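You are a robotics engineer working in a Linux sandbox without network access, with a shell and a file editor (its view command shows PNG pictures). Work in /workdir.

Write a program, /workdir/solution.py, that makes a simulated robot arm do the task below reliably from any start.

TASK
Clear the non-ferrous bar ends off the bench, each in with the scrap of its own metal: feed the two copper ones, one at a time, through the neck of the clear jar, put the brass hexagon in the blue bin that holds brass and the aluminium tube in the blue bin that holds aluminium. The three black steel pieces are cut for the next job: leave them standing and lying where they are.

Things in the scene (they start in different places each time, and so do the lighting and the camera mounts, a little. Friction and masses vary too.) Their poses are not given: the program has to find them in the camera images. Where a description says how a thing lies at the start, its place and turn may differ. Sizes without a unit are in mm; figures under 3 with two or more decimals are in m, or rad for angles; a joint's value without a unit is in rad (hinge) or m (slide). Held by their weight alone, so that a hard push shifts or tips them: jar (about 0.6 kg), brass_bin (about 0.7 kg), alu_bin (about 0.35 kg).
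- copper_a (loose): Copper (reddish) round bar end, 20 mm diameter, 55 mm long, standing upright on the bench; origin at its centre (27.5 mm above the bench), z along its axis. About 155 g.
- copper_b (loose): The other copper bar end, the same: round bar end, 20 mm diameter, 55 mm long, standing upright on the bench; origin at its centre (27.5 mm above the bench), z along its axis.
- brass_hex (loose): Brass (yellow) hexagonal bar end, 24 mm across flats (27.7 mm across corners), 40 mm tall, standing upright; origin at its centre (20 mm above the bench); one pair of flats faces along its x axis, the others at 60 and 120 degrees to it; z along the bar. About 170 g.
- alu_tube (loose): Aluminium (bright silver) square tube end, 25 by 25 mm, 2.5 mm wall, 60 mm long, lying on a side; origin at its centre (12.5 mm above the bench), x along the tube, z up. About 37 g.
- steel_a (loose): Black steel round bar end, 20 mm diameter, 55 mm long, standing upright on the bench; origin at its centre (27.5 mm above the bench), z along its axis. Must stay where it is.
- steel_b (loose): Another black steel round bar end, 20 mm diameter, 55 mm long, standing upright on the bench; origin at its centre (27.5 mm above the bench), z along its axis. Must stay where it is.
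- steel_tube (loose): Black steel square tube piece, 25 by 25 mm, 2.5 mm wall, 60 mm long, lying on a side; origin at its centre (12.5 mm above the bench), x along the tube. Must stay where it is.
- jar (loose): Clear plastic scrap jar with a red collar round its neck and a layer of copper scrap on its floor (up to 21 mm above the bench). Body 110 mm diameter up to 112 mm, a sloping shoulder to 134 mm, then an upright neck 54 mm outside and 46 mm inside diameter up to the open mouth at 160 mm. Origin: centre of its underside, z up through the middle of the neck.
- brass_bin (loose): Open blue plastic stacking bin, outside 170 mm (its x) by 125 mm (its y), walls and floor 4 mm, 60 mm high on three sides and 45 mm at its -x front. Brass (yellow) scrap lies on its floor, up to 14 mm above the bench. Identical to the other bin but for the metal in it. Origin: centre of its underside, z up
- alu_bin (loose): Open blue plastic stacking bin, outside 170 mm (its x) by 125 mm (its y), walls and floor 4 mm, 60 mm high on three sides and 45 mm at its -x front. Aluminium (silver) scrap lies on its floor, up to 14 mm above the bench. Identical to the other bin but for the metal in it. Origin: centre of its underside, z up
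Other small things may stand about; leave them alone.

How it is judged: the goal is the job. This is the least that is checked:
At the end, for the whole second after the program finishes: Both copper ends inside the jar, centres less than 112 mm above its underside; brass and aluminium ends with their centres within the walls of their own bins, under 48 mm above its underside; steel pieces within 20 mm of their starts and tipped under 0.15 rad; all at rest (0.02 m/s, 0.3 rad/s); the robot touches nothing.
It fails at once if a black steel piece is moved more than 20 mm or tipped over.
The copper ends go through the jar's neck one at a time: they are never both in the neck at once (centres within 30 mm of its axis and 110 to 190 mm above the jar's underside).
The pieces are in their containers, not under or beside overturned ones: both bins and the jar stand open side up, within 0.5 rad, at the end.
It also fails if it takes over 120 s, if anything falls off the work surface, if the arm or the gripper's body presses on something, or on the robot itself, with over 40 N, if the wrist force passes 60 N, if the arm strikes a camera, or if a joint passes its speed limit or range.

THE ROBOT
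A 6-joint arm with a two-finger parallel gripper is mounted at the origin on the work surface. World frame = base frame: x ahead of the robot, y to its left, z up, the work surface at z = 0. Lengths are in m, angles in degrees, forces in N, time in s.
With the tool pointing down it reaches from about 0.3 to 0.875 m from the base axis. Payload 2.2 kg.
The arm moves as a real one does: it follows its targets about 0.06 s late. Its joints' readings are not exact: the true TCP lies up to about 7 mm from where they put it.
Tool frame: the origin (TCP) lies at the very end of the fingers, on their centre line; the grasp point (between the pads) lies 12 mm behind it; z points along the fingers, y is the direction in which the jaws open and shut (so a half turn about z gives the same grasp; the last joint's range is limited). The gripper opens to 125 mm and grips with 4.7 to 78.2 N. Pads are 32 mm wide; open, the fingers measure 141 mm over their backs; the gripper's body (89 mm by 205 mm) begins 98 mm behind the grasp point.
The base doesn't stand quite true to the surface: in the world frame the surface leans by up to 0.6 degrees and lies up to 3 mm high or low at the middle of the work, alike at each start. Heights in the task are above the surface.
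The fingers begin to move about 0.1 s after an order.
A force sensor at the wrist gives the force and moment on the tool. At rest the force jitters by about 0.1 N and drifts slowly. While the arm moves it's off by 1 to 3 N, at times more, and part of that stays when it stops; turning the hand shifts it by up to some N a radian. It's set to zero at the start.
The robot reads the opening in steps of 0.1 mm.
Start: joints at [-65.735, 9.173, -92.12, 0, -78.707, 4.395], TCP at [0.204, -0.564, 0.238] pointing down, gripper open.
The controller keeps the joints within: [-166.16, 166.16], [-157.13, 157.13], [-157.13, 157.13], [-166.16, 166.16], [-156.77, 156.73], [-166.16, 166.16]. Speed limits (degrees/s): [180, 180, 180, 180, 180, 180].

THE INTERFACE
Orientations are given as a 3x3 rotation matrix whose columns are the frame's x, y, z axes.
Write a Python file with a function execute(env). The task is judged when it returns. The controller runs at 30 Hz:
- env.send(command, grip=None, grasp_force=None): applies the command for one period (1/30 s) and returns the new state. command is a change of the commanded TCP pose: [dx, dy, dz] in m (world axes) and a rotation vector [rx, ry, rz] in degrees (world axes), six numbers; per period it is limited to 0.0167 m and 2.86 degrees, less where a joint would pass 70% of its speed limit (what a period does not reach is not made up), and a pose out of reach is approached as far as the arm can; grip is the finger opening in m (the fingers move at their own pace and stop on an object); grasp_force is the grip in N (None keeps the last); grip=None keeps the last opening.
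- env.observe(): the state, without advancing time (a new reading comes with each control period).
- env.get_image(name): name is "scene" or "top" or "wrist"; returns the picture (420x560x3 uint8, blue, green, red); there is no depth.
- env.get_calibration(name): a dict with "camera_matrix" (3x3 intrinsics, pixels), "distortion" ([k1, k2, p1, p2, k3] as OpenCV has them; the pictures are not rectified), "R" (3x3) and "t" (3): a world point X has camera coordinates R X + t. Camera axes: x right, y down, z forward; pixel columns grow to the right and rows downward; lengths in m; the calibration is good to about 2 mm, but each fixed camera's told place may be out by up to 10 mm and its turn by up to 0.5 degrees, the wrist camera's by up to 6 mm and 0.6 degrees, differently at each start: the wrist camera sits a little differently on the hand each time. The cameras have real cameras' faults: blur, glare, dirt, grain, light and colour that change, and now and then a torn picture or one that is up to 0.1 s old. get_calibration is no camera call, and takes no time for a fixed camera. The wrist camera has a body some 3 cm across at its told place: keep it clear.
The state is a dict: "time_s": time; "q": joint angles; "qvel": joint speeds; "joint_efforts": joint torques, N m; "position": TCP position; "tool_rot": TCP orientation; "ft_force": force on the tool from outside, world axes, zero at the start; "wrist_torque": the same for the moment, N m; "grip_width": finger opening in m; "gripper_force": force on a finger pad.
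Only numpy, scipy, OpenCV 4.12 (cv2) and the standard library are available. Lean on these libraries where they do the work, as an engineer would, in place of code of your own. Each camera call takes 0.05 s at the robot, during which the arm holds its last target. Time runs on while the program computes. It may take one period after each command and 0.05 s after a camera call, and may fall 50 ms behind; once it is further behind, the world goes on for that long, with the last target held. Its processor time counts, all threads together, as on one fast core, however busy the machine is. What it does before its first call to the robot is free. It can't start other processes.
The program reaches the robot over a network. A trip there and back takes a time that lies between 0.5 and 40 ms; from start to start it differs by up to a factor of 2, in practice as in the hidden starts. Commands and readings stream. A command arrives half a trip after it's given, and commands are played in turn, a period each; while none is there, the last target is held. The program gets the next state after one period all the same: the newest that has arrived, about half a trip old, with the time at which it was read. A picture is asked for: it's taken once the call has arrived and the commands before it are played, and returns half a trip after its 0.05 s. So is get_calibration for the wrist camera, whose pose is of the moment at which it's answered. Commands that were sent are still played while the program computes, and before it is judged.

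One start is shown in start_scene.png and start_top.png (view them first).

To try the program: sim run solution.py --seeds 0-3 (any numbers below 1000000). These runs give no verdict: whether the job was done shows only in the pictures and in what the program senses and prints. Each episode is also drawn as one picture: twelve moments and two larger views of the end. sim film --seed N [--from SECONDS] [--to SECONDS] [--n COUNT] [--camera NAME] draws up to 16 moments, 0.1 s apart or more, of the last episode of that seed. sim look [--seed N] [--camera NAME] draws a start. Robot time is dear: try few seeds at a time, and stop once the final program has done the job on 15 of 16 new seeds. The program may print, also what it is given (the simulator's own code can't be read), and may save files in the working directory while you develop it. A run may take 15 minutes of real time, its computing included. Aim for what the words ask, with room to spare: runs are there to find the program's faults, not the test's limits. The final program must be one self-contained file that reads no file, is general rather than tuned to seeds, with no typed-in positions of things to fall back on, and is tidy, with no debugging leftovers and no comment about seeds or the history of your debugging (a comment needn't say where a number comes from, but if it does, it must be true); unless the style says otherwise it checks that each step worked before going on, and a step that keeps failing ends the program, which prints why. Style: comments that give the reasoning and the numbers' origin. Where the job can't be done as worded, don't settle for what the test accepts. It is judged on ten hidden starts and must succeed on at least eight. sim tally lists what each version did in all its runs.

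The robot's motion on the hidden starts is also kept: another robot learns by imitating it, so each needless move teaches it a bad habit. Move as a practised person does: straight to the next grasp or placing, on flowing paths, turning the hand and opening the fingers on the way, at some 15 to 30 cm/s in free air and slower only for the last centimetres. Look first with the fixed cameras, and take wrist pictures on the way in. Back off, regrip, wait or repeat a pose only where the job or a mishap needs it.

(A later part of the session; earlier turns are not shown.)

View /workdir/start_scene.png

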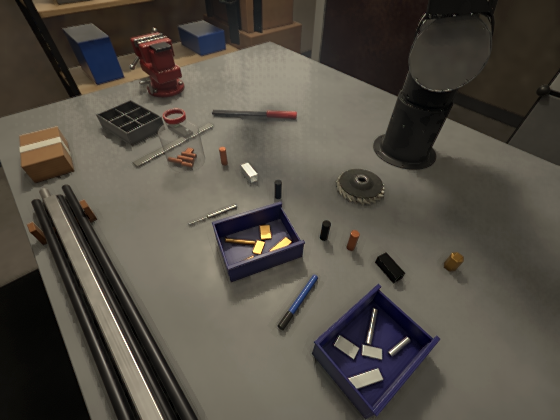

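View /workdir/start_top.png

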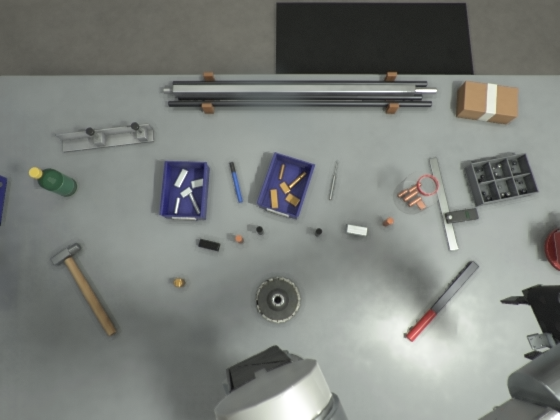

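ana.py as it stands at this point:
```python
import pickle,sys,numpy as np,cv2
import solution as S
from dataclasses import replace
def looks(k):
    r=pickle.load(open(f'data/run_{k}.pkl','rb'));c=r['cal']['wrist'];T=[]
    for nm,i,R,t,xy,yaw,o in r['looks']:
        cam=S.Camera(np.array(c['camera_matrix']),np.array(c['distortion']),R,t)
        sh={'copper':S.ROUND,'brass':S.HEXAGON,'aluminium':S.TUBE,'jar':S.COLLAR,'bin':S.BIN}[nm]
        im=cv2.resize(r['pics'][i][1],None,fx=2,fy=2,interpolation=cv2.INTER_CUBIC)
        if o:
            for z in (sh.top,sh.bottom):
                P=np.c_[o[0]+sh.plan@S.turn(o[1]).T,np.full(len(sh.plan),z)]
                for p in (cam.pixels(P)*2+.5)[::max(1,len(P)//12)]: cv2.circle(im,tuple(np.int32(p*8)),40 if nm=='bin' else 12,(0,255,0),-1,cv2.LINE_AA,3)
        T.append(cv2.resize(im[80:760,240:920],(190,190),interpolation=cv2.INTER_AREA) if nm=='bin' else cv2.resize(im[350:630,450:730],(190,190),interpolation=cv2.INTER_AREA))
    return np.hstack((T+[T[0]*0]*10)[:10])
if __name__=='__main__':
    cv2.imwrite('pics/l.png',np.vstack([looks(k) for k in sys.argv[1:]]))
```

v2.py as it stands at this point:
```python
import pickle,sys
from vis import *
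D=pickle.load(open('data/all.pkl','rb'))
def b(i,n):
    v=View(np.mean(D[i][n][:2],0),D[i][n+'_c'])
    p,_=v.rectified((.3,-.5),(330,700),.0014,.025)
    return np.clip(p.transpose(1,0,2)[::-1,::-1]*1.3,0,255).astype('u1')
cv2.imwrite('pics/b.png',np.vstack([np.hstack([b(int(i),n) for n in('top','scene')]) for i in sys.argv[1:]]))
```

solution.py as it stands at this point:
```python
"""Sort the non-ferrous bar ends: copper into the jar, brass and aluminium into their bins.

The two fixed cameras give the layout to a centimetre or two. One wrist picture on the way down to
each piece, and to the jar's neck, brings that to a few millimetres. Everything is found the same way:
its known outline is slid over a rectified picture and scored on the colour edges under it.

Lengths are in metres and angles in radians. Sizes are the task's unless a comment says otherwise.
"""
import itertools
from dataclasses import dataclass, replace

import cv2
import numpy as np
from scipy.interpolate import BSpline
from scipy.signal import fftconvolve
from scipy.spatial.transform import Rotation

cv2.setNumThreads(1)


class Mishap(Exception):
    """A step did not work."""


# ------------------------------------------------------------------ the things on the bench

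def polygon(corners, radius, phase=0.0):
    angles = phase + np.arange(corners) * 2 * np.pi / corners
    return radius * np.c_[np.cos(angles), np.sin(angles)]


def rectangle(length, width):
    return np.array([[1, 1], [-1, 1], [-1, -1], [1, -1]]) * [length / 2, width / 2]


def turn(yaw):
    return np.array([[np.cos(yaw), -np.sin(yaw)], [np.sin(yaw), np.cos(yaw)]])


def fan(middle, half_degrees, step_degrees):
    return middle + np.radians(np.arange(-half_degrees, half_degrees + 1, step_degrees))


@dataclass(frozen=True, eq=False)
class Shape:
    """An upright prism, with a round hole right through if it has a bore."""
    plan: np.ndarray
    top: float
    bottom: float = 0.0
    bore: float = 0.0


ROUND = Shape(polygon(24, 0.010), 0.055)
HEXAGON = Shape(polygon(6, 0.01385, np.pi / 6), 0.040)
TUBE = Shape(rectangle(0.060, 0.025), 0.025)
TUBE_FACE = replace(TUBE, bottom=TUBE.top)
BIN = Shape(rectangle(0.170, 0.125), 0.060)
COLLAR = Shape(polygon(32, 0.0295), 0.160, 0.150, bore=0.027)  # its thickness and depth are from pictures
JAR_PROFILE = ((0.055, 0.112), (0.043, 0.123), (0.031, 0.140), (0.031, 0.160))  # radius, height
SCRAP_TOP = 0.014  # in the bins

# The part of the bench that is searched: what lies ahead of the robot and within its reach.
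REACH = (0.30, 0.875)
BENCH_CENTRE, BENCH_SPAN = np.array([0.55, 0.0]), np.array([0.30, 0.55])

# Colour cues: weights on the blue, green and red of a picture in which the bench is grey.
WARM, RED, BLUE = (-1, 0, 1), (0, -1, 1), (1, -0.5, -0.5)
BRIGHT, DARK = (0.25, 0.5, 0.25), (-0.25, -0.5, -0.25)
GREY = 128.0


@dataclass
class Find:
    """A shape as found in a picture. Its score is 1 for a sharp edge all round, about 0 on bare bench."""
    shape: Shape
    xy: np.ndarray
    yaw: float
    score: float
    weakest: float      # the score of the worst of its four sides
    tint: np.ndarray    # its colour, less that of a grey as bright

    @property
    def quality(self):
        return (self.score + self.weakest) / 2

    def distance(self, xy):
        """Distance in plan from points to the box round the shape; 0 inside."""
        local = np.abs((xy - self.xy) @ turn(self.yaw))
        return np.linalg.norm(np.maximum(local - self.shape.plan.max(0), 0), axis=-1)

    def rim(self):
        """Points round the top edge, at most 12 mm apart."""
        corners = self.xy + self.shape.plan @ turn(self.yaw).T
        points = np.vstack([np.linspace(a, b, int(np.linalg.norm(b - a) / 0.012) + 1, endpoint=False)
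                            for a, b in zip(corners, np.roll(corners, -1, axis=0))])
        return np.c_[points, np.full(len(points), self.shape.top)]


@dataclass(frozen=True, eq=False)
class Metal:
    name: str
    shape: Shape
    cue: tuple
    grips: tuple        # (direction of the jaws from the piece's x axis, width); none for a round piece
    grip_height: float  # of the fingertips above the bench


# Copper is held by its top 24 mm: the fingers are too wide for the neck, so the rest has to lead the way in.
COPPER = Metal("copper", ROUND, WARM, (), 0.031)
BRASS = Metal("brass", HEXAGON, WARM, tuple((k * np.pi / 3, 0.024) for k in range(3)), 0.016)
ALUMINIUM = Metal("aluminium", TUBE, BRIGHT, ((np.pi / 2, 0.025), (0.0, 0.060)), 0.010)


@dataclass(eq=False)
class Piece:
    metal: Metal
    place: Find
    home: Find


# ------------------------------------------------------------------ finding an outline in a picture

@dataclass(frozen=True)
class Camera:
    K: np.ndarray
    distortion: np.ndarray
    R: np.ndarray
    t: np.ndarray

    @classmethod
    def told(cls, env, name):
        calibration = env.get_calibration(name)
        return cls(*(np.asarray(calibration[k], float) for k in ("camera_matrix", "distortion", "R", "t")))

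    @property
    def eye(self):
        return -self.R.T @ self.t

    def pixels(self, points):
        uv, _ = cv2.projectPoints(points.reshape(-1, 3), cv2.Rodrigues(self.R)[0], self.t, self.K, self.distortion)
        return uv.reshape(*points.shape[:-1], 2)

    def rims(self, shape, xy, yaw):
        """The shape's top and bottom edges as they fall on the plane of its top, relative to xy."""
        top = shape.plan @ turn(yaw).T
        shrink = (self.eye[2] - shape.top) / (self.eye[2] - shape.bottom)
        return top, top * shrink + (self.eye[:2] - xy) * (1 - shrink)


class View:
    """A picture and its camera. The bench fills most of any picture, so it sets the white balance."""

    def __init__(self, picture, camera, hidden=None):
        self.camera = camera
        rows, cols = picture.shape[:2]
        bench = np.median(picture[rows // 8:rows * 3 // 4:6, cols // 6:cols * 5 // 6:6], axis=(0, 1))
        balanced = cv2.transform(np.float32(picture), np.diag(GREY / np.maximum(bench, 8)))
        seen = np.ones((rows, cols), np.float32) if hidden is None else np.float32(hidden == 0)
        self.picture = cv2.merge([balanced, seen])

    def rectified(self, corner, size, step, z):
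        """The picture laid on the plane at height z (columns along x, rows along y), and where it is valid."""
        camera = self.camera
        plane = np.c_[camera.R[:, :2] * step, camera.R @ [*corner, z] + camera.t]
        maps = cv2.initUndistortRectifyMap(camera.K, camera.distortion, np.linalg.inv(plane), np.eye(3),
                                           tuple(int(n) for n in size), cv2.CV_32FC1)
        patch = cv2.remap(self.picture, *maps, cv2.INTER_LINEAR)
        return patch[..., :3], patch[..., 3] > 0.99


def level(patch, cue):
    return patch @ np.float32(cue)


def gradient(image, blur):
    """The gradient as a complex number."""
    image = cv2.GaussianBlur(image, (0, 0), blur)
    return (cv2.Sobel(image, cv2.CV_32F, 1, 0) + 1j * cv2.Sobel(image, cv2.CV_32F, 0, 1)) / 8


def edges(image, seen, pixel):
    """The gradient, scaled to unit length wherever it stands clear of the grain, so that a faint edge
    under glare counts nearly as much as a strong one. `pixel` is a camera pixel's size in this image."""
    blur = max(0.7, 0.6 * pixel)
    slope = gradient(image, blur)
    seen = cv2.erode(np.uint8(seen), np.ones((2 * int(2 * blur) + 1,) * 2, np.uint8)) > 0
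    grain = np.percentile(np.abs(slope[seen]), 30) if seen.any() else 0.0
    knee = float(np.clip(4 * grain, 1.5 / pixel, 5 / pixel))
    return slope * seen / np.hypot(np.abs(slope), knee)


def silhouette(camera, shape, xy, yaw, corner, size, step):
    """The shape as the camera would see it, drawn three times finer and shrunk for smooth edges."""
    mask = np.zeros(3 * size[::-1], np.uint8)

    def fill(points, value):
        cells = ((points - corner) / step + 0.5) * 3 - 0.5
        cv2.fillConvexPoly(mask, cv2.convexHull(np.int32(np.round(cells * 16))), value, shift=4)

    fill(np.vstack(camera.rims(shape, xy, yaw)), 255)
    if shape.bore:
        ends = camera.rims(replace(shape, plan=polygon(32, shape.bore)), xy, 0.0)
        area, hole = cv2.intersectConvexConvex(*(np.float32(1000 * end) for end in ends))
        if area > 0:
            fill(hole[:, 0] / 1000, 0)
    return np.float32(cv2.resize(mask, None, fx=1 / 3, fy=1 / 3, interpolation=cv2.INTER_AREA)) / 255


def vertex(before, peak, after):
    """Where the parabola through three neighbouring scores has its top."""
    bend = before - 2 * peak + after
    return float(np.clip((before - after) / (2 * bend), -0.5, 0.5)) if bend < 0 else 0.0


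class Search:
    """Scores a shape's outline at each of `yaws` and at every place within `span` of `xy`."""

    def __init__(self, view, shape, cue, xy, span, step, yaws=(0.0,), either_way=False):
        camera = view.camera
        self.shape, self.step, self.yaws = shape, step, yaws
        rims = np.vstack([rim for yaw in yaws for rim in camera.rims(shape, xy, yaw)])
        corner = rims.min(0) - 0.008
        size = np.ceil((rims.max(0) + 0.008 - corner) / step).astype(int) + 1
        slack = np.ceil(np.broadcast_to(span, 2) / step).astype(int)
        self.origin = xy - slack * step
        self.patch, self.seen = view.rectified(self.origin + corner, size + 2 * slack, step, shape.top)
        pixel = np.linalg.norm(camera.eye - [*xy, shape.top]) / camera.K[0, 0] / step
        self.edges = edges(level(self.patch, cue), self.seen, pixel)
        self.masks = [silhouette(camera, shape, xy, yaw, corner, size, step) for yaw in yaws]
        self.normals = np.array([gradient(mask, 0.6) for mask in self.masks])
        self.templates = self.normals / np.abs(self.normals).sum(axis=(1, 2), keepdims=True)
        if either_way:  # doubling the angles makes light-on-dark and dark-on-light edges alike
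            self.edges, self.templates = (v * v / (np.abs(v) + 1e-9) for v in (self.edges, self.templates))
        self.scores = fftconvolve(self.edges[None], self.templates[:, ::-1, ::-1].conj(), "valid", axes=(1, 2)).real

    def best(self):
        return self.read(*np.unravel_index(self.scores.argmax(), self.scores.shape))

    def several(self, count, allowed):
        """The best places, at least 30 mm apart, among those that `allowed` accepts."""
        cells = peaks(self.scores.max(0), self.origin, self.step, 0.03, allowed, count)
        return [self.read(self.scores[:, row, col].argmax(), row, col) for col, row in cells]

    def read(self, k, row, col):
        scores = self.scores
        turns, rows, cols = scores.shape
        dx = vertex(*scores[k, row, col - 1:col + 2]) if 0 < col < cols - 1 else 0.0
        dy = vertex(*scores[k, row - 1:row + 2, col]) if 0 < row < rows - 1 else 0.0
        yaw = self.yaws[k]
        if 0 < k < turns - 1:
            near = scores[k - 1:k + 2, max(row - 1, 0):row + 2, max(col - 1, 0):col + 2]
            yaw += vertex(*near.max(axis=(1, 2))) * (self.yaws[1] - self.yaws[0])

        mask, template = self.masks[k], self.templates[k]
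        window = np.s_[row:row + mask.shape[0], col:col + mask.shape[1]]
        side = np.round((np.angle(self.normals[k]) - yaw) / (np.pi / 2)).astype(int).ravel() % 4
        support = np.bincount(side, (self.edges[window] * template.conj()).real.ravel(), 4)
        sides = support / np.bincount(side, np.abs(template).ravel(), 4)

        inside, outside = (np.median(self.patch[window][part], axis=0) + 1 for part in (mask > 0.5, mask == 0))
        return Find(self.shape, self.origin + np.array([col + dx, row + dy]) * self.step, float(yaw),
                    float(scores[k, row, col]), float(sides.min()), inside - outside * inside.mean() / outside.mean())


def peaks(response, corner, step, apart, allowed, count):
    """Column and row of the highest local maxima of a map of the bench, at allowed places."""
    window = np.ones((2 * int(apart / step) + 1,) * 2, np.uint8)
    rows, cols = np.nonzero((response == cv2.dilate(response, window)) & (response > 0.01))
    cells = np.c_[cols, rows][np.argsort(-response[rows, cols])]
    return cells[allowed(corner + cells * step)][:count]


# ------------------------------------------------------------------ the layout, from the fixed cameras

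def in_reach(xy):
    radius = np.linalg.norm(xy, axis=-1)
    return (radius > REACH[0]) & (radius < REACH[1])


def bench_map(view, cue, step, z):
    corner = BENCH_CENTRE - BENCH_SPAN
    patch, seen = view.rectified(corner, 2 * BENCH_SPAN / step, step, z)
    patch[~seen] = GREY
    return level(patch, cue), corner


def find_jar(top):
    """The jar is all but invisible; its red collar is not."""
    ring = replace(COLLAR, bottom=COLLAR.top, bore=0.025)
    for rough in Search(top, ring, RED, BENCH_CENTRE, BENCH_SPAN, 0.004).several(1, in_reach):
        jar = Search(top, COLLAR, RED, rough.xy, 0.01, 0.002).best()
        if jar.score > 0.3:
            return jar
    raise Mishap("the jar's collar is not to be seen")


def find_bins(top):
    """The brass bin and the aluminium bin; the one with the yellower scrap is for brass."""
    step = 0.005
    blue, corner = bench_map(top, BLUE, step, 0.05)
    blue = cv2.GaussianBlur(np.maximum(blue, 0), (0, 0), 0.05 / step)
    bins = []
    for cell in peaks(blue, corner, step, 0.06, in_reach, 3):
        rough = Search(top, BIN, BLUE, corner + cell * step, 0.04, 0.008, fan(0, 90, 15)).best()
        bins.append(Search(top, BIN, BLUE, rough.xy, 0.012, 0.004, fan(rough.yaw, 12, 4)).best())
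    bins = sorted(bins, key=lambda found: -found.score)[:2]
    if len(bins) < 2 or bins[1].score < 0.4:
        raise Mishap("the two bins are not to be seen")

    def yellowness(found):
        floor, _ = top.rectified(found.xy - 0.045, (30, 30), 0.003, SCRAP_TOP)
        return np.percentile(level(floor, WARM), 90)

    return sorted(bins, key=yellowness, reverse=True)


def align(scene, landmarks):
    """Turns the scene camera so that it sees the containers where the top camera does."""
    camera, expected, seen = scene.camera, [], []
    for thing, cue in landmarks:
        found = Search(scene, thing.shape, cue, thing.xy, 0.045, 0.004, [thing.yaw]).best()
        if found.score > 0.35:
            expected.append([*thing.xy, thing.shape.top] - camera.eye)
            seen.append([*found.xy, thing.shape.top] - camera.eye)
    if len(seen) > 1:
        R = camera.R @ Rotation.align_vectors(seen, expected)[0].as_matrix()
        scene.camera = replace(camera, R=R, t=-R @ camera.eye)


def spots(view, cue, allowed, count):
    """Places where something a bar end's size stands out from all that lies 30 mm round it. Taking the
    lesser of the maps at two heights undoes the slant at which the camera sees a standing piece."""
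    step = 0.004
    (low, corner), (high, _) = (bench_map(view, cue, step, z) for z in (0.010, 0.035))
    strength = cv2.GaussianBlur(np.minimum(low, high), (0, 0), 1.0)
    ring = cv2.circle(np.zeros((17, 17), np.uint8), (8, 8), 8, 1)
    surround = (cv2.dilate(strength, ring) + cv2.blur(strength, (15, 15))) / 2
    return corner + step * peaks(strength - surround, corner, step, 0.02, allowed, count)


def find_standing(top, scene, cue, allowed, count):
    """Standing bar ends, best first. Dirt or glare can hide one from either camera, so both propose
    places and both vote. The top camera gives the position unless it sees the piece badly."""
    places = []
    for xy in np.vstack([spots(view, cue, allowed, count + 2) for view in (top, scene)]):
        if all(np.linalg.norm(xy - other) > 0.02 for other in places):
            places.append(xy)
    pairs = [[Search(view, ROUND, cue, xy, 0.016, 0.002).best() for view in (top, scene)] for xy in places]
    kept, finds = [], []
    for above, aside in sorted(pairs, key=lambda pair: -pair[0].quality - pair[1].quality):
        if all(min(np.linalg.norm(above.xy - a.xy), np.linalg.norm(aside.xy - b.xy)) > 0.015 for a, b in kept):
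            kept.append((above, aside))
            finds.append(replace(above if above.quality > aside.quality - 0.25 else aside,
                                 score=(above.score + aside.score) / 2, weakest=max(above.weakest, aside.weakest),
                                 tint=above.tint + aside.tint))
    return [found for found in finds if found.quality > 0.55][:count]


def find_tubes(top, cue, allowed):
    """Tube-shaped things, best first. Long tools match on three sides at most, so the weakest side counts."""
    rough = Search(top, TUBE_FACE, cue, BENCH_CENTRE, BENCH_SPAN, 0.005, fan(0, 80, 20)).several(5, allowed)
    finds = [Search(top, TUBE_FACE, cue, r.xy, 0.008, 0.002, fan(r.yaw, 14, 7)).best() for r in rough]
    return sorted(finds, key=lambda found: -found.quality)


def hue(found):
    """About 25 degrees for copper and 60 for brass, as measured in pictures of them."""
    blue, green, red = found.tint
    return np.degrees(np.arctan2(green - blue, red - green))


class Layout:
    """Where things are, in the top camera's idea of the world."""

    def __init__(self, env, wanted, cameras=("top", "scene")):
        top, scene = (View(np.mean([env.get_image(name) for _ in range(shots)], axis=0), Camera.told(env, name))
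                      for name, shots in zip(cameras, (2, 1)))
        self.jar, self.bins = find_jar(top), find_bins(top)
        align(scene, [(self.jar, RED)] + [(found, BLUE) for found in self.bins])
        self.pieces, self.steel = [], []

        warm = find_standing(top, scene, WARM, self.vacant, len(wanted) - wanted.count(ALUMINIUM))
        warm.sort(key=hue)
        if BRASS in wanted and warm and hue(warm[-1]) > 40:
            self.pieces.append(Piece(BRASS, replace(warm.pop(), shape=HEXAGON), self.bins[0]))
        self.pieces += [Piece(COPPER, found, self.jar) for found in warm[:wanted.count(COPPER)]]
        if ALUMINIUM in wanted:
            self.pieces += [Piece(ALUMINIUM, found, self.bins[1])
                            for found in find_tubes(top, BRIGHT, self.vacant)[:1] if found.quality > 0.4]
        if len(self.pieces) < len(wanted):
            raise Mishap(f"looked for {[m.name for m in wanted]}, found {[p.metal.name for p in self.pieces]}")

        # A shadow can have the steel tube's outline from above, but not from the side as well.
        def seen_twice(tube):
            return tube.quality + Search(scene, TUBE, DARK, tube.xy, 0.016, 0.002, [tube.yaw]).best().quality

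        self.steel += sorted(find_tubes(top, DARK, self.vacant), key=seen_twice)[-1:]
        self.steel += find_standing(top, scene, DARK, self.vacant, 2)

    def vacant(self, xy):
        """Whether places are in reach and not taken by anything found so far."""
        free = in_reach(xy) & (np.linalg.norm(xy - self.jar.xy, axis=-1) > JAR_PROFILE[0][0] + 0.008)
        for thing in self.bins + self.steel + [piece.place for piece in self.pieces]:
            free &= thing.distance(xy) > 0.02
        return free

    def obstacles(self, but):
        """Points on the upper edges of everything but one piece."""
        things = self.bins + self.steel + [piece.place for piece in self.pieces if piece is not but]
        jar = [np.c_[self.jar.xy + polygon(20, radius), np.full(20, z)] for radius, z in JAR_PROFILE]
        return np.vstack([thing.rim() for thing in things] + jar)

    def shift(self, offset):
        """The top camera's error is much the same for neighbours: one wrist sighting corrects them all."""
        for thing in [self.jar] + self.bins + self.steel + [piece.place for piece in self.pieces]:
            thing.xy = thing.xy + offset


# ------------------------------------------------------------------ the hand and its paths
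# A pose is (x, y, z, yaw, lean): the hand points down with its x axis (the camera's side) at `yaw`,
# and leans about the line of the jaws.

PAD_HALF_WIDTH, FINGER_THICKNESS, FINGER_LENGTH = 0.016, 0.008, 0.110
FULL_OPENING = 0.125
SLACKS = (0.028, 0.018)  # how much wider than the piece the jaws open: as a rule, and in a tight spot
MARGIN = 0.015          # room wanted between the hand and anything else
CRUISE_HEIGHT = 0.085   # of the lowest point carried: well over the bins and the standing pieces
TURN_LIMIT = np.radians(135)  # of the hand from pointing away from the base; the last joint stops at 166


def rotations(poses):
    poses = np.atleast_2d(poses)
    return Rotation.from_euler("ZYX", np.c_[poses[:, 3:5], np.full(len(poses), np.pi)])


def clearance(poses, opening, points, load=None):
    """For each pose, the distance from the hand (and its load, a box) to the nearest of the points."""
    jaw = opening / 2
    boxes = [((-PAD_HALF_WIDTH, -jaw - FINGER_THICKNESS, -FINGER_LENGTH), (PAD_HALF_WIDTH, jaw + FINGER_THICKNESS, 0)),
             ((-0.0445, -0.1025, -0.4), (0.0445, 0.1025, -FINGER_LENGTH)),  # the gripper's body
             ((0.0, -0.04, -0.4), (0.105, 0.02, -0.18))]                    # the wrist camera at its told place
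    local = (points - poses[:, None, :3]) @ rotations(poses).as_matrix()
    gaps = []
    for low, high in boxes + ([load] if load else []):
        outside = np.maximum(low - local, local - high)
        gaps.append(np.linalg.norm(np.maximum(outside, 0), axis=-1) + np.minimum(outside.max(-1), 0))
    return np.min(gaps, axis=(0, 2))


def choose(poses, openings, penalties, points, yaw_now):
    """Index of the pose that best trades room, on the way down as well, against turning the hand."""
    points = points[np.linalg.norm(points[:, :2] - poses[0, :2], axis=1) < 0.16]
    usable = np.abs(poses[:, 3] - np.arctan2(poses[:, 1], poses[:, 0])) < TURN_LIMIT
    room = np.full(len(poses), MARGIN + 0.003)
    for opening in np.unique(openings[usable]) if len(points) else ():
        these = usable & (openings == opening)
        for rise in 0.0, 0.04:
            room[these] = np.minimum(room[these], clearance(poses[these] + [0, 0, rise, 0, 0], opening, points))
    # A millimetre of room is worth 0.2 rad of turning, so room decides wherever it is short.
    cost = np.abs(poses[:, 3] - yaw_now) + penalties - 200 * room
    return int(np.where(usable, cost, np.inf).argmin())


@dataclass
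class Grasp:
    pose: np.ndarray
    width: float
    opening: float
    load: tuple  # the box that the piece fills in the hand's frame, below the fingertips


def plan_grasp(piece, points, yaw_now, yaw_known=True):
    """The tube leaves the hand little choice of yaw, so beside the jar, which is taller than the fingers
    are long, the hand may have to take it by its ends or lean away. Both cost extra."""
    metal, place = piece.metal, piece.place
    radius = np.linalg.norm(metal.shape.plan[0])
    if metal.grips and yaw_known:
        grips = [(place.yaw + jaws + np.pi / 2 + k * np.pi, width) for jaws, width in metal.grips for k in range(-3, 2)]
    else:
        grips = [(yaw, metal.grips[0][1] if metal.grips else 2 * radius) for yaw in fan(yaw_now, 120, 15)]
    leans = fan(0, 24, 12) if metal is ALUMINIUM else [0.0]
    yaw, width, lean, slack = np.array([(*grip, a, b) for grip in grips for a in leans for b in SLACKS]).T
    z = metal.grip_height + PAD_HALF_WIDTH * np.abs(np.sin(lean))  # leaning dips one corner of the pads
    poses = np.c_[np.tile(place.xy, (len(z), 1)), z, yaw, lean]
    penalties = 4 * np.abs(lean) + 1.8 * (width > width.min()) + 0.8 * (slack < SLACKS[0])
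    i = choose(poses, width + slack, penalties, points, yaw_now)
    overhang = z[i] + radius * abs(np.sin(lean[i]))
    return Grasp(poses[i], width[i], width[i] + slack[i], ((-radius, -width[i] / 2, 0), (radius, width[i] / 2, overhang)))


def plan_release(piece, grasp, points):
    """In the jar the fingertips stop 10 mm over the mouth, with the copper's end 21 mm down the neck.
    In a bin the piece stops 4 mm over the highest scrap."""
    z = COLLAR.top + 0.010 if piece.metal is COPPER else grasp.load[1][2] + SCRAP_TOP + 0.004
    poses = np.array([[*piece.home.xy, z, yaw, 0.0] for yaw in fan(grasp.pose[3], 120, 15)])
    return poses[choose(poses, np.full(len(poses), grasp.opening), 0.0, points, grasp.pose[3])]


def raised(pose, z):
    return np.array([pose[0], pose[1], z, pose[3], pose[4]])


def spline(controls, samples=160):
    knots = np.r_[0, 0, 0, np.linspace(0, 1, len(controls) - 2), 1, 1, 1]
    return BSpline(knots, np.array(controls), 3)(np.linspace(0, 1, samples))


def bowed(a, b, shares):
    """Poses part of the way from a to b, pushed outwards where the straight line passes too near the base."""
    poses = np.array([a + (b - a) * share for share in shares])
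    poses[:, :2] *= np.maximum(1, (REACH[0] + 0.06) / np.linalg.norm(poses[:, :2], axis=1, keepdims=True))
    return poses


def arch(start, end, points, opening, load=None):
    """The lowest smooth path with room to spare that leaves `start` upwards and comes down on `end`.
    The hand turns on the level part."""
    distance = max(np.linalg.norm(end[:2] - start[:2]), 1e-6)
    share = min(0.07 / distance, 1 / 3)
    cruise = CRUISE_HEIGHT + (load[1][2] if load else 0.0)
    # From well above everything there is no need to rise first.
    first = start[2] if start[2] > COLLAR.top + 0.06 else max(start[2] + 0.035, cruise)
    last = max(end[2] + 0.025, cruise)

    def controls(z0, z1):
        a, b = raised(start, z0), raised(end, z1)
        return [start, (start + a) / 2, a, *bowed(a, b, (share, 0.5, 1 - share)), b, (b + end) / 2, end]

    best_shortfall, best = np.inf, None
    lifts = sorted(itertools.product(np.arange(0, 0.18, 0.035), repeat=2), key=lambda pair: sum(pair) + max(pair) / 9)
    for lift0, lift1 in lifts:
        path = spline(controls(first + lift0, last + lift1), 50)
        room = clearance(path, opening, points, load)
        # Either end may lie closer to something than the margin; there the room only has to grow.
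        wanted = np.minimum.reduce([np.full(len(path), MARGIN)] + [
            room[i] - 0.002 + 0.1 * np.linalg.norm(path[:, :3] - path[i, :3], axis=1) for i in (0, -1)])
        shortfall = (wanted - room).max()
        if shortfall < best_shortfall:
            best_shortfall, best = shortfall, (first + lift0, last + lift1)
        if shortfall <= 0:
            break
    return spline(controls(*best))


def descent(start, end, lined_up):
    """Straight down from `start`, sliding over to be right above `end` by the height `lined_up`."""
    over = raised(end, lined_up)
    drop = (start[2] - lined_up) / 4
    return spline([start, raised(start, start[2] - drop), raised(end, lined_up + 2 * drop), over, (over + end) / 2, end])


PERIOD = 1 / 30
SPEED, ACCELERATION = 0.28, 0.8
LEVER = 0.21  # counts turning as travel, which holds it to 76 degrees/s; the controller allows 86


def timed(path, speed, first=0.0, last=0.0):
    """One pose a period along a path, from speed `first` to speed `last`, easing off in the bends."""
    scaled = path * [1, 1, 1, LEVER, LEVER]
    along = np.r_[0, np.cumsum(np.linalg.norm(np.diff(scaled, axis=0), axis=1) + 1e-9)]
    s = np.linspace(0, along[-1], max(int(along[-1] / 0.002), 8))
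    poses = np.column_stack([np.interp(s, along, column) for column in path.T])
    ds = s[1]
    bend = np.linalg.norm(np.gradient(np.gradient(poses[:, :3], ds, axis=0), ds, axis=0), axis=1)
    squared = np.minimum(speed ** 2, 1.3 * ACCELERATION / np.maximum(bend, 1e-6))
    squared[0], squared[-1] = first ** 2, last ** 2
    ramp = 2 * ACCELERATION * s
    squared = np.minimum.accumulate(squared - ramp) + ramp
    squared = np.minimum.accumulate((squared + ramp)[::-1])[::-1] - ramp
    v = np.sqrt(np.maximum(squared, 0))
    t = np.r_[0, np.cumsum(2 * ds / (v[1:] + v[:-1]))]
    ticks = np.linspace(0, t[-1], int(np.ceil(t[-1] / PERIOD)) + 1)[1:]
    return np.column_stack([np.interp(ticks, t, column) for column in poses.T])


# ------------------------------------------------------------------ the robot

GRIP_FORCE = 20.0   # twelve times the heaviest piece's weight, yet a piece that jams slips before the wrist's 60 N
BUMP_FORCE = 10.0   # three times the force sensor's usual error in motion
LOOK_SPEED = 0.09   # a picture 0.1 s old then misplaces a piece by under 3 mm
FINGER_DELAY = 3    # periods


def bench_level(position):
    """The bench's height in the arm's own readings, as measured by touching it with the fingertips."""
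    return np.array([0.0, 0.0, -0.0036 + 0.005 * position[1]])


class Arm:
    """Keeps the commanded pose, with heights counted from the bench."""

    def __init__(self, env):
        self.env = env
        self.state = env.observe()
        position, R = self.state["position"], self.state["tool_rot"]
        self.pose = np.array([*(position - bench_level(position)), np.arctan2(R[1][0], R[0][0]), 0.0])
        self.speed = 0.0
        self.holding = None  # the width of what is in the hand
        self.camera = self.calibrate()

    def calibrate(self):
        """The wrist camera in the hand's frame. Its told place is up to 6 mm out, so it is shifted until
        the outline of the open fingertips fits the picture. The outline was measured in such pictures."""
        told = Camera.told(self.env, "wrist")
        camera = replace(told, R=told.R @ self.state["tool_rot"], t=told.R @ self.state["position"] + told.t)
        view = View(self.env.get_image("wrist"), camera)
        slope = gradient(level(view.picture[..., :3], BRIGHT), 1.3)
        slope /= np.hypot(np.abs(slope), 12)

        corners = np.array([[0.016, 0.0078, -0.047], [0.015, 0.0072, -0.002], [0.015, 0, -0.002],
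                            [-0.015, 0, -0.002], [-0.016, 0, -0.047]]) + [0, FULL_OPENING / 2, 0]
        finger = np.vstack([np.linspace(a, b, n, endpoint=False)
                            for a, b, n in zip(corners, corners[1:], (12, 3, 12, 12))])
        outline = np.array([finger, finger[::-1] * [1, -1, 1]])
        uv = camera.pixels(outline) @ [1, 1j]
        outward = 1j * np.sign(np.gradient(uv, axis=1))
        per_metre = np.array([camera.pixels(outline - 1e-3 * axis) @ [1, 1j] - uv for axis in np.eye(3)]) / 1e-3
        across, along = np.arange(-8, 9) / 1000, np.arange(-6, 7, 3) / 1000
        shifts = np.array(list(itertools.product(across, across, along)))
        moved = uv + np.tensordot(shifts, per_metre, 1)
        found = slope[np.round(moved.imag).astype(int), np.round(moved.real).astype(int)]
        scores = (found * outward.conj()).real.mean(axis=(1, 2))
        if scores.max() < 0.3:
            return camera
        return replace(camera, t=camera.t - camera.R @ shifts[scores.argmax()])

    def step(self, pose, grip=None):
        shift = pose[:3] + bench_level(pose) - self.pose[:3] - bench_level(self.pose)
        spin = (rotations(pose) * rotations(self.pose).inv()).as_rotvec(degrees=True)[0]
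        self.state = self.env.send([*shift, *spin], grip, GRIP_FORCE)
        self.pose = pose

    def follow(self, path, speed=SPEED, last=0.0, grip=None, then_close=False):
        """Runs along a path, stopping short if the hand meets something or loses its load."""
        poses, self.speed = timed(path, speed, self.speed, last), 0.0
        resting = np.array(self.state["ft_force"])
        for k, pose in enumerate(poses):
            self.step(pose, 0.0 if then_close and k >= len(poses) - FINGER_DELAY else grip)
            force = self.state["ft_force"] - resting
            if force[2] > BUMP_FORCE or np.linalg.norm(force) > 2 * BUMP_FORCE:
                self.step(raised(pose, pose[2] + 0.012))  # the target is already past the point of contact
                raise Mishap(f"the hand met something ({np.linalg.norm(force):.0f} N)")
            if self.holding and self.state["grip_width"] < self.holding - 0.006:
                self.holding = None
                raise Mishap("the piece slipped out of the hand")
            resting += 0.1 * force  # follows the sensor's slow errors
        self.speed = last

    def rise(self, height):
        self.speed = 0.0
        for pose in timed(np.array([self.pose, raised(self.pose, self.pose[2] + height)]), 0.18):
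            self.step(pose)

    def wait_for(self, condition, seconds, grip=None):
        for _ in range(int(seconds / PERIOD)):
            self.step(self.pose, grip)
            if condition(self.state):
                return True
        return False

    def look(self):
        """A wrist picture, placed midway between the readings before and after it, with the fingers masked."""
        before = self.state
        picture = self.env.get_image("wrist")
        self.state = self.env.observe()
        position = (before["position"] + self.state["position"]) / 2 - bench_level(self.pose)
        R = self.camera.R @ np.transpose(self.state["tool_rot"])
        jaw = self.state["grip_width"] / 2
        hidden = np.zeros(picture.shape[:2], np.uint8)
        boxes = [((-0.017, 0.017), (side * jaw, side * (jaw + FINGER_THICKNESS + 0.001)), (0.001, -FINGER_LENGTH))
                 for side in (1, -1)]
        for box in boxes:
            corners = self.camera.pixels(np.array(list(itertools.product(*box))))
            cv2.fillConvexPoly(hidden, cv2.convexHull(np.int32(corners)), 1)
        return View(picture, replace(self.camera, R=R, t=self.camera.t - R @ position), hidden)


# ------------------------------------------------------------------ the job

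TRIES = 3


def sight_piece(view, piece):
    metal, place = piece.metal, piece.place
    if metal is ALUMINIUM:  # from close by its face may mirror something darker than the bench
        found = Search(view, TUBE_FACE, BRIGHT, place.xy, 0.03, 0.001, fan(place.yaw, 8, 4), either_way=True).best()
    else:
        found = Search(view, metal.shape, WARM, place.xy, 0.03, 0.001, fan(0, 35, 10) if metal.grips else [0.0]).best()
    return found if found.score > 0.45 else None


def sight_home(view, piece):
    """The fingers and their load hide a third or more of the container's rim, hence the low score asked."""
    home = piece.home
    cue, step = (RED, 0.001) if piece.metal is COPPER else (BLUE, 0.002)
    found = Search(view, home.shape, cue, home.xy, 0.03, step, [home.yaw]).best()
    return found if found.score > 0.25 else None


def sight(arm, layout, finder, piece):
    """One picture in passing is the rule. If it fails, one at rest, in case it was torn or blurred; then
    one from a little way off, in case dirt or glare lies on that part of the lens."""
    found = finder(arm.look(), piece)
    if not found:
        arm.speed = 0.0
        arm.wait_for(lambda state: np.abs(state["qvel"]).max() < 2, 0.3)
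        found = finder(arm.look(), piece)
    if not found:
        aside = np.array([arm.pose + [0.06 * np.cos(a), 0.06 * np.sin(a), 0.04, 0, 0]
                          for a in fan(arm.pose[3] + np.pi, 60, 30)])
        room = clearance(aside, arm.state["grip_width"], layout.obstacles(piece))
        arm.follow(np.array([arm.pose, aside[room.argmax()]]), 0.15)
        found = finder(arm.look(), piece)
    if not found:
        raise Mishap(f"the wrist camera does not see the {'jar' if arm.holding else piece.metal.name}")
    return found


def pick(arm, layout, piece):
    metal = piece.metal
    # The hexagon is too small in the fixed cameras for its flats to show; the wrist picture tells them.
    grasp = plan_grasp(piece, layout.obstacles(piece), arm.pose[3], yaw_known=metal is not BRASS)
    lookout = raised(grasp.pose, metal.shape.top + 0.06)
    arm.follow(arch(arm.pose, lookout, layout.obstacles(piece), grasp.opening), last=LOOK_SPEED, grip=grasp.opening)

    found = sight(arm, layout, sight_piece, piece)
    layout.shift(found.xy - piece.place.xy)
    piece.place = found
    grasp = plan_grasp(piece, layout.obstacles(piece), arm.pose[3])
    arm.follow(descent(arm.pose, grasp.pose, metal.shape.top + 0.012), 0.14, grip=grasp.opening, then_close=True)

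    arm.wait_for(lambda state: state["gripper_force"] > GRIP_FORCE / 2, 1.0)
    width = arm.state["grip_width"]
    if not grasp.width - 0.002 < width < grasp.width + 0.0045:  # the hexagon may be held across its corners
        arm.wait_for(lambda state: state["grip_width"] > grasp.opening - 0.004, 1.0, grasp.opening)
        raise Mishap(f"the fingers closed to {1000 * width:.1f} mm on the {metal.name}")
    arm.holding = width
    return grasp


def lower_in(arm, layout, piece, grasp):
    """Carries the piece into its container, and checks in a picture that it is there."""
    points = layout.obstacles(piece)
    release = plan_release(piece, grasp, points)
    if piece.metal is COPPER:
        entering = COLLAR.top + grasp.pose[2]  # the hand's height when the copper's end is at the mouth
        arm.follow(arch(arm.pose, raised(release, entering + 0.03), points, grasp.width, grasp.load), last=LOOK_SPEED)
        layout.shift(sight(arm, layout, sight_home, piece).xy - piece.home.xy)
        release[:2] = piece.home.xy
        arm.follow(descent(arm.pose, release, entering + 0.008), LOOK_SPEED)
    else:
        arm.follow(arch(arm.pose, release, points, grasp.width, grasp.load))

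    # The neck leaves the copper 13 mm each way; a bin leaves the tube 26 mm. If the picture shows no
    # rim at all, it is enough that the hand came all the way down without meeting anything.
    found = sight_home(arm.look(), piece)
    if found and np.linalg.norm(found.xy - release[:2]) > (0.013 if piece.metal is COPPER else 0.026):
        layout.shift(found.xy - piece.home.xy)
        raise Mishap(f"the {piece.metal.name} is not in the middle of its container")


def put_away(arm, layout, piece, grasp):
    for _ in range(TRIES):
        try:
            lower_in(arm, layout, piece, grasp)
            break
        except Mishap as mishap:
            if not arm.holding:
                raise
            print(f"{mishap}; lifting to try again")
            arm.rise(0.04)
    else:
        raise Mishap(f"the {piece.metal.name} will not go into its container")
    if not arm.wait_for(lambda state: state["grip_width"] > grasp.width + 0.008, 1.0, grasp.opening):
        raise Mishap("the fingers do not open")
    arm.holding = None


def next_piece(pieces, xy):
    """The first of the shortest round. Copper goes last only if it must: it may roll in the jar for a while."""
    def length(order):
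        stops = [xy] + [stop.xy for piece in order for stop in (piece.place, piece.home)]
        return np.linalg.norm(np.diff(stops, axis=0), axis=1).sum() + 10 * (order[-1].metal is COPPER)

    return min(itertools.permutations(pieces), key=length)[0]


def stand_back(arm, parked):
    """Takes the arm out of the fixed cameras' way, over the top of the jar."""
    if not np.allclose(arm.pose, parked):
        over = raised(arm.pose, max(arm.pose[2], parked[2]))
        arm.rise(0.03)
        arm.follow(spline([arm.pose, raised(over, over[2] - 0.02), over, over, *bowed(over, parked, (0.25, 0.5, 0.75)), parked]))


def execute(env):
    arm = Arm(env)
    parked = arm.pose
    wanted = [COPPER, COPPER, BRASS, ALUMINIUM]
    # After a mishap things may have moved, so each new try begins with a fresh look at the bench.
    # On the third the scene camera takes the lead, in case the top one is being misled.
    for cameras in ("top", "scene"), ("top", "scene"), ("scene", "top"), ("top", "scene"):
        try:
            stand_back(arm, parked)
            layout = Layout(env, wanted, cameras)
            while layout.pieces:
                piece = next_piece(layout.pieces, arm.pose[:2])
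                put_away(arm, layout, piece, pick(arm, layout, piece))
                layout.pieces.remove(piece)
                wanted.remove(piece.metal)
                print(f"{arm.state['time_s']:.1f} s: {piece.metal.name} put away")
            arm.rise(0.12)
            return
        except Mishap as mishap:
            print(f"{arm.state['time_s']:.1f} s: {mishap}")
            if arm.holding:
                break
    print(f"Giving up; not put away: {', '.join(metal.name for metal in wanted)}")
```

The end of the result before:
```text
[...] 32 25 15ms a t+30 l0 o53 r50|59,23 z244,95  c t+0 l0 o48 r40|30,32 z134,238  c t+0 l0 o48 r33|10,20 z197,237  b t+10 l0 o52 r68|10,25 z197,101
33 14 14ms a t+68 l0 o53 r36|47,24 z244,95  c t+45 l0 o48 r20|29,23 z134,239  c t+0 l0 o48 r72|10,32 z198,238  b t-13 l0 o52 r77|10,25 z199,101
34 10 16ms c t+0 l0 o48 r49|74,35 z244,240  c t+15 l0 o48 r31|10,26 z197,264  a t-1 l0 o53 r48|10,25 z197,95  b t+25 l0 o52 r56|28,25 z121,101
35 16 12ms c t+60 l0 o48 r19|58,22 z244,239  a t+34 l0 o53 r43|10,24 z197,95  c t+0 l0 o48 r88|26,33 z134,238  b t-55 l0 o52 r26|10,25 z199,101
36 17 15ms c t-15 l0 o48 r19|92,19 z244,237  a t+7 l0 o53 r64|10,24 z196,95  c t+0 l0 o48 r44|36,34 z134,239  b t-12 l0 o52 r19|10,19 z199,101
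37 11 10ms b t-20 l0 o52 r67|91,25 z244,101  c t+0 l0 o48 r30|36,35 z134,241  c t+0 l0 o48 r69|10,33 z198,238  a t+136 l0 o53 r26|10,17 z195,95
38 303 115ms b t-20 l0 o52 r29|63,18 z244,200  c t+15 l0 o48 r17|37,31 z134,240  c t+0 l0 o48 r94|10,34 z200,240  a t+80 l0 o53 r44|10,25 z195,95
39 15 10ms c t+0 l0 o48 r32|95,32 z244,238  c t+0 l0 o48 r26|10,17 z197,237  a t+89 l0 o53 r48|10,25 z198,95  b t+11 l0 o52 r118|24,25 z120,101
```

```bash
cd /workdir; cat > ed.py <<'E'
s=open('solution.py').read()
def rep(a,b):
    global s
    assert s.count(a)==1,(a,s.count(a)); s=s.replace(a,b)
def between(a,b,new):
    global s
    i=s.index(a); j=s.index(b,i) if b else len(s); s=s[:i]+new+s[j:]
def save(): open('solution.py','w').write(s)
E
python3 - <<'E'
exec(open('ed.py').read())
rep('''    def __init__(self, env, wanted, cameras=("top", "scene")):''','''    def __init__(self, env, wanted, doubted=()):''')
rep("in zip(cameras, (2, 1)))",'''in (("top", 2), ("scene", 1)))''')
rep("self.pieces, self.steel = [], []","self.pieces, self.steel, self.doubted = [], [], list(doubted)")
rep('''        for thing in self.bins + self.steel + [piece.place for piece in self.pieces]:
            free''','''        for thing in self.bins + self.steel + self.doubted + [piece.place for piece in self.pieces]:
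            free''')
rep('''    """A step did not work."""
''','''    """A step did not work. `doubted` lists finds of the fixed cameras that the wrist camera did not bear out."""

    def __init__(self, why, doubted=()):
        super().__init__(why)
        self.doubted = doubted
''')
rep('''    if not found:
        raise Mishap(f"the wrist camera does not see the {'jar' if arm.holding else piece.metal.name}")
''','''    if not found and arm.holding:
        raise Mishap("the wrist camera does not see the jar")
    if not found:
        raise Mishap(f"the wrist camera does not see the {piece.metal.name}", [piece.place])
''')
between("    # After a mishap things","        try:\n            stand_back",'''    doubted = ()
    # After a mishap things may have moved, so each new try begins with a fresh look at the bench.
    for _ in range(TRIES):
''')
rep("Layout(env, wanted, cameras)","Layout(env, wanted, doubted)")
rep('''            if arm.holding:
                break
''','''            doubted = mishap.doubted
            if arm.holding:
                break
''')
rep("np.radians(135)","np.radians(150)")
rep('''    usable = np.abs(poses[:, 3] - np.arctan2(poses[:, 1], poses[:, 0])) < TURN_LIMIT
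''','''    twist = np.abs(poses[:, 3] - np.arctan2(poses[:, 1], poses[:, 0]))
    usable = twist < TURN_LIMIT
''')
rep('''    cost = np.abs(poses[:, 3] - yaw_now) + penalties - 200 * room
''','''    # A wrist twisted past a quarter turn costs too: it would have to unwind for a later grasp.
    cost = np.abs(poses[:, 3] - yaw_now) + 1.2 * np.maximum(twist - np.pi / 2, 0) + penalties - 200 * room
''')
save()
E
python3 -c "
import pickle
print([(i,int(abs(d['top_c']['t'][0])*1e7)) for i,d in enumerate(pickle.load(open('data/all.pkl','rb')))][:16])"
```

```text
[(0, 88688), (1, 256773), (2, 15945), (3, 194721), (4, 213088), (5, 377719), (6, 23182), (7, 486897), (8, 100516), (9, 373471), (10, 260454), (11, 114804), (12, 106525), (13, 177381), (14, 80521), (15, 56013)]
```

```bash
cd /workdir; for s in 0 2 8; do sim run dev.py --seeds $s --film; done; python3 ana.py 88688 194721 373471
```

View /workdir/pics/l.png

```text
seed 0: ran (25.34 s, 0.12 s of it while the program computed)
  peaks (forces smoothed over 0.04 s; joint_speed as a share of its limit): {'wrist_N': 4.55, 'joint_speed': 0.4}
  printed:
       brass [ 498.4 -354.6] 18ms d=[-4.3  3.9] yaw 19 (0) s0.93 w0.90 hue 86
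       bin [705.1  19.1] 12ms d=[-10.9  -1. ] yaw 3 (3) s0.41 w0.04 hue -89
    6.1 s: brass put away
       copper [523.6   5.9] 8ms d=[-8.8 -0.2] yaw 0 (0) s0.86 w0.84 hue 74
       jar [570.  378.6] 12ms d=[-3.  -2.7] yaw 0 (0) s0.53 w0.44 hue -1
       jar [567.  375.9] 12ms d=[-0.4  0.3] yaw 0 (0) s0.50 w0.43 hue -7
    11.6 s: copper put away
       copper [417.3  36.6] 8ms d=[2.3 1.3] yaw 0 (0) s0.90 w0.87 hue 64
       jar [569.4 377.2] 8ms d=[-2.1 -1.2] yaw 0 (0) s0.53 w0.49 hue -1
       jar [567.2 376. ] 8ms d=[-0.6  0.2] yaw 0 (0) s0.51 w0.45 hue -5
    17.6 s: copper put away
       aluminium [441.  -69.3] 24ms d=[4.7 0.3] yaw 46 (44) s0.83 w0.58 hue -118
       bin [ 496.5 -249.9] 8ms d=[2.3 2.5] yaw -5 (-5) s0.52 w0.03 hue -91
    23.1 s: aluminium put away
    log 88688
seed 0 drawn, picture: /workdir/pics/film_45_0.png
1 run
seed 2: ran (25.67 s, 0.24 s of it while the program computed)
  peaks (forces smoothed over 0.04 s; joint_speed as a share of its limit): {'wrist_N': 4.59, 'joint_speed': 0.28}
  printed:
       aluminium [ 396.3 -356.8] 20ms d=[-7.3  6.2] yaw 58 (57) s0.95 w0.91 hue 30
       bin [500.  444.6] 8ms d=[-10.  -16.2] yaw -0 (-0) s0.50 w0.01 hue -100
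    7.5 s: aluminium put away
       copper [495.2 246.7] 8ms d=[-9.9 -7.8] yaw 0 (0) s0.87 w0.80 hue 21
       jar [ 493.4 -357.1] 12ms d=[7.8 9.6] yaw 0 (0) s0.60 w0.49 hue -2
       jar [ 501.2 -347.5] 8ms d=[ 0.2 -0.4] yaw 0 (0) s0.53 w0.42 hue -10
    13.8 s: copper put away
       copper [ 398.  -182.9] 8ms d=[-3.2 -0.5] yaw 0 (0) s0.86 w0.78 hue 23
       jar [ 498. -348.] 16ms d=[ 3.2 -0.3] yaw 0 (0) s0.53 w0.49 hue -6
       jar [ 501.1 -348.3] 12ms d=[-0.  -0.1] yaw 0 (0) s0.52 w0.43 hue -14
    18.6 s: copper put away
       brass [471.4   1.7] 20ms d=[-5.1 -5. ] yaw -22 (0) s0.96 w0.93 hue 57
       bin [646.5   7.6] 8ms d=[-3.9 -1.7] yaw -2 (-2) s0.50 w0.05 hue -102
    23.4 s: brass put away
    log 194721
seed 2 drawn, picture: /workdir/pics/film_46_2.png
1 run
seed 8: ran (23.32 s, 0.28 s of it while the program computed)
  peaks (forces smoothed over 0.04 s; joint_speed as a share of its limit): {'wrist_N': 4.72, 'joint_speed': 0.23}
  printed:
       aluminium [428.9  20.1] 24ms d=[-4.6 10.8] yaw 44 (44) s0.90 w0.83 hue 105
       bin [568.5 282.8] 12ms d=[-4.2 -7.8] yaw -5 (-5) s0.47 w0.01 hue -90
    6.5 s: aluminium put away
       copper [393.5 211.4] 4ms d=[-3.7 -5.1] yaw 0 (0) s0.91 w0.88 hue 20
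       jar [576.2 -37.2] 12ms d=[2.1 7.5] yaw 0 (0) s0.51 w0.37 hue -5
       jar [578.3 -29.7] 12ms d=[ 0.6 -0.3] yaw 0 (0) s0.57 w0.49 hue -6
    11.8 s: copper put away
       copper [554.8  81.1] 8ms d=[-3.  -2.4] yaw 0 (0) s0.92 w0.90 hue 24
       jar [575.3 -32. ] 12ms d=[3.3 1.2] yaw 0 (0) s0.57 w0.45 hue -6
       jar [578.6 -30.8] 8ms d=[-0.1  0.2] yaw 0 (0) s0.58 w0.53 hue -8
    16.6 s: copper put away
       brass [ 425.9 -194. ] 12ms d=[2.  2.2] yaw 2 (0) s0.94 w0.90 hue 62
       bin [ 525.8 -300.9] 4ms d=[2.8 3.1] yaw 18 (18) s0.42 w0.05 hue -89
    21.1 s: brass put away
    log 373471
seed 8 drawn, picture: /workdir/pics/film_47_8.png
1 run
```

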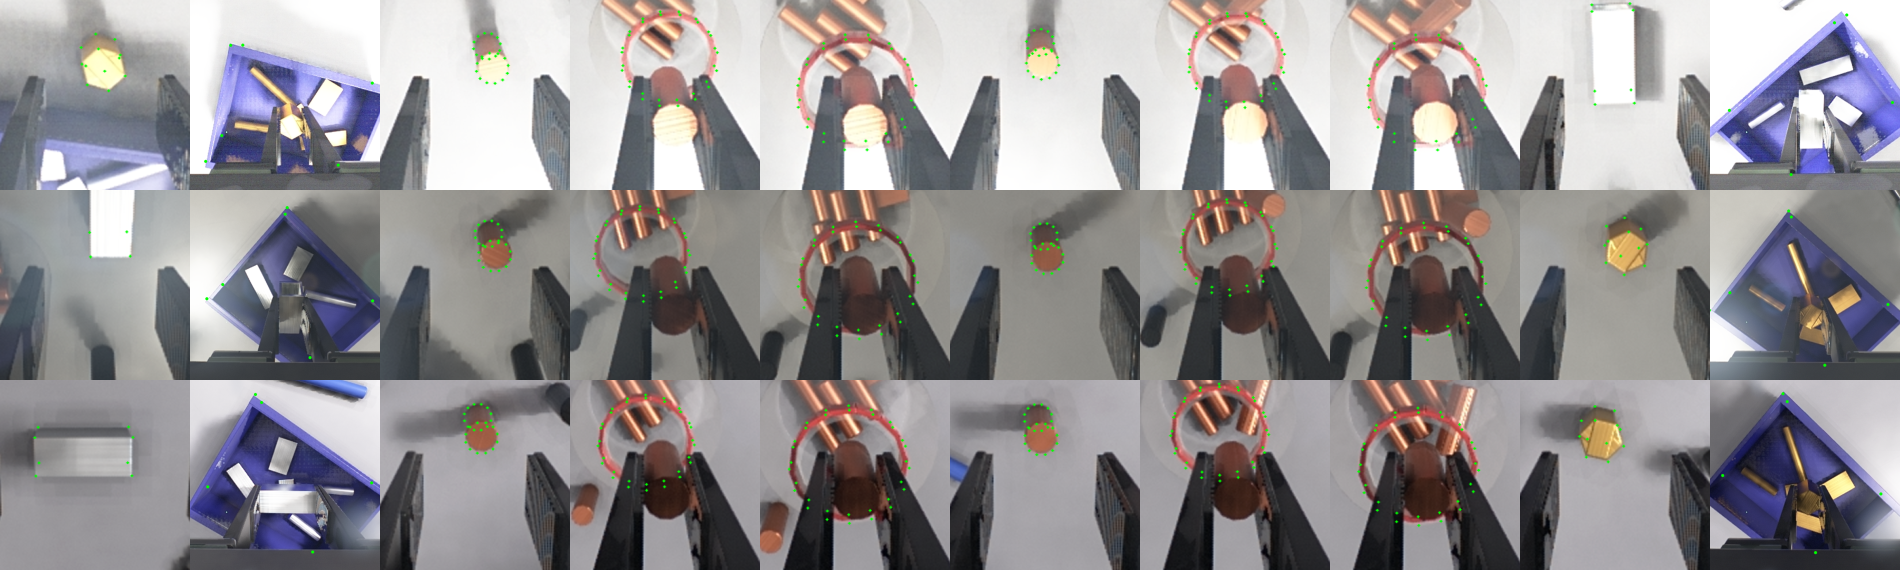

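```bash
cd /workdir; python3 - <<'E'
exec(open('ed.py').read())
between("    def shift(self","\n\n# ---",'''    def correct(self, known, sighted):
        """Moves `known` to where the wrist camera saw it, and its neighbours with it. The top camera's error
        changes by up to about 20 mm from one end of the bench to the other, so the correction fades."""
        centre, offset = known.xy, sighted.xy - known.xy
        for thing in [self.jar] + self.bins + self.steel + [piece.place for piece in self.pieces]:
            thing.xy = thing.xy + offset * np.exp(-np.sum((thing.xy - centre) ** 2) / 0.6 ** 2)
''')
rep("layout.shift(found.xy - piece.place.xy)","layout.correct(piece.place, found)")
between("    if piece.metal is COPPER:\n        entering","    # The neck leaves",'''    entering = piece.home.shape.top + grasp.load[1][2]  # the hand's height when the piece reaches the rim
    lookout = raised(release, entering + 0.03)
    arm.follow(arch(arm.pose, lookout, points, grasp.width, grasp.load), last=LOOK_SPEED)

    layout.correct(piece.home, sight(arm, layout, sight_home, piece))
    release[:2] = piece.home.xy
    if piece.metal is COPPER:
        arm.follow(descent(arm.pose, release, entering + 0.008), LOOK_SPEED)
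    else:
        arm.follow(descent(arm.pose, release, entering - 0.008), 0.16)

''')
rep("layout.shift(found.xy - piece.home.xy)","layout.correct(piece.home, found)")
rep('Mishap("the wrist camera does not see the jar")','Mishap(f"the wrist camera does not see the container for the {piece.metal.name}")')
s=s.replace("place.xy, 0.03, 0.001","place.xy, SIGHT_SPAN, 0.001").replace("home.xy, 0.03, step","home.xy, SIGHT_SPAN, step")
rep("TRIES = 3\n","TRIES = 3\nSIGHT_SPAN = 0.032  # the top camera may be 20 mm out and the arm 7 mm\n")
rep("each piece, and to the jar's neck, brings","each piece, and to each container, brings")
save()
E
sim film --seed 2 --from 1.6 --to 4.6 --n 8 --camera scene
```

View /workdir/pics/film_46_2.png

```text
picture: /workdir/pics/part_0_2.png
```

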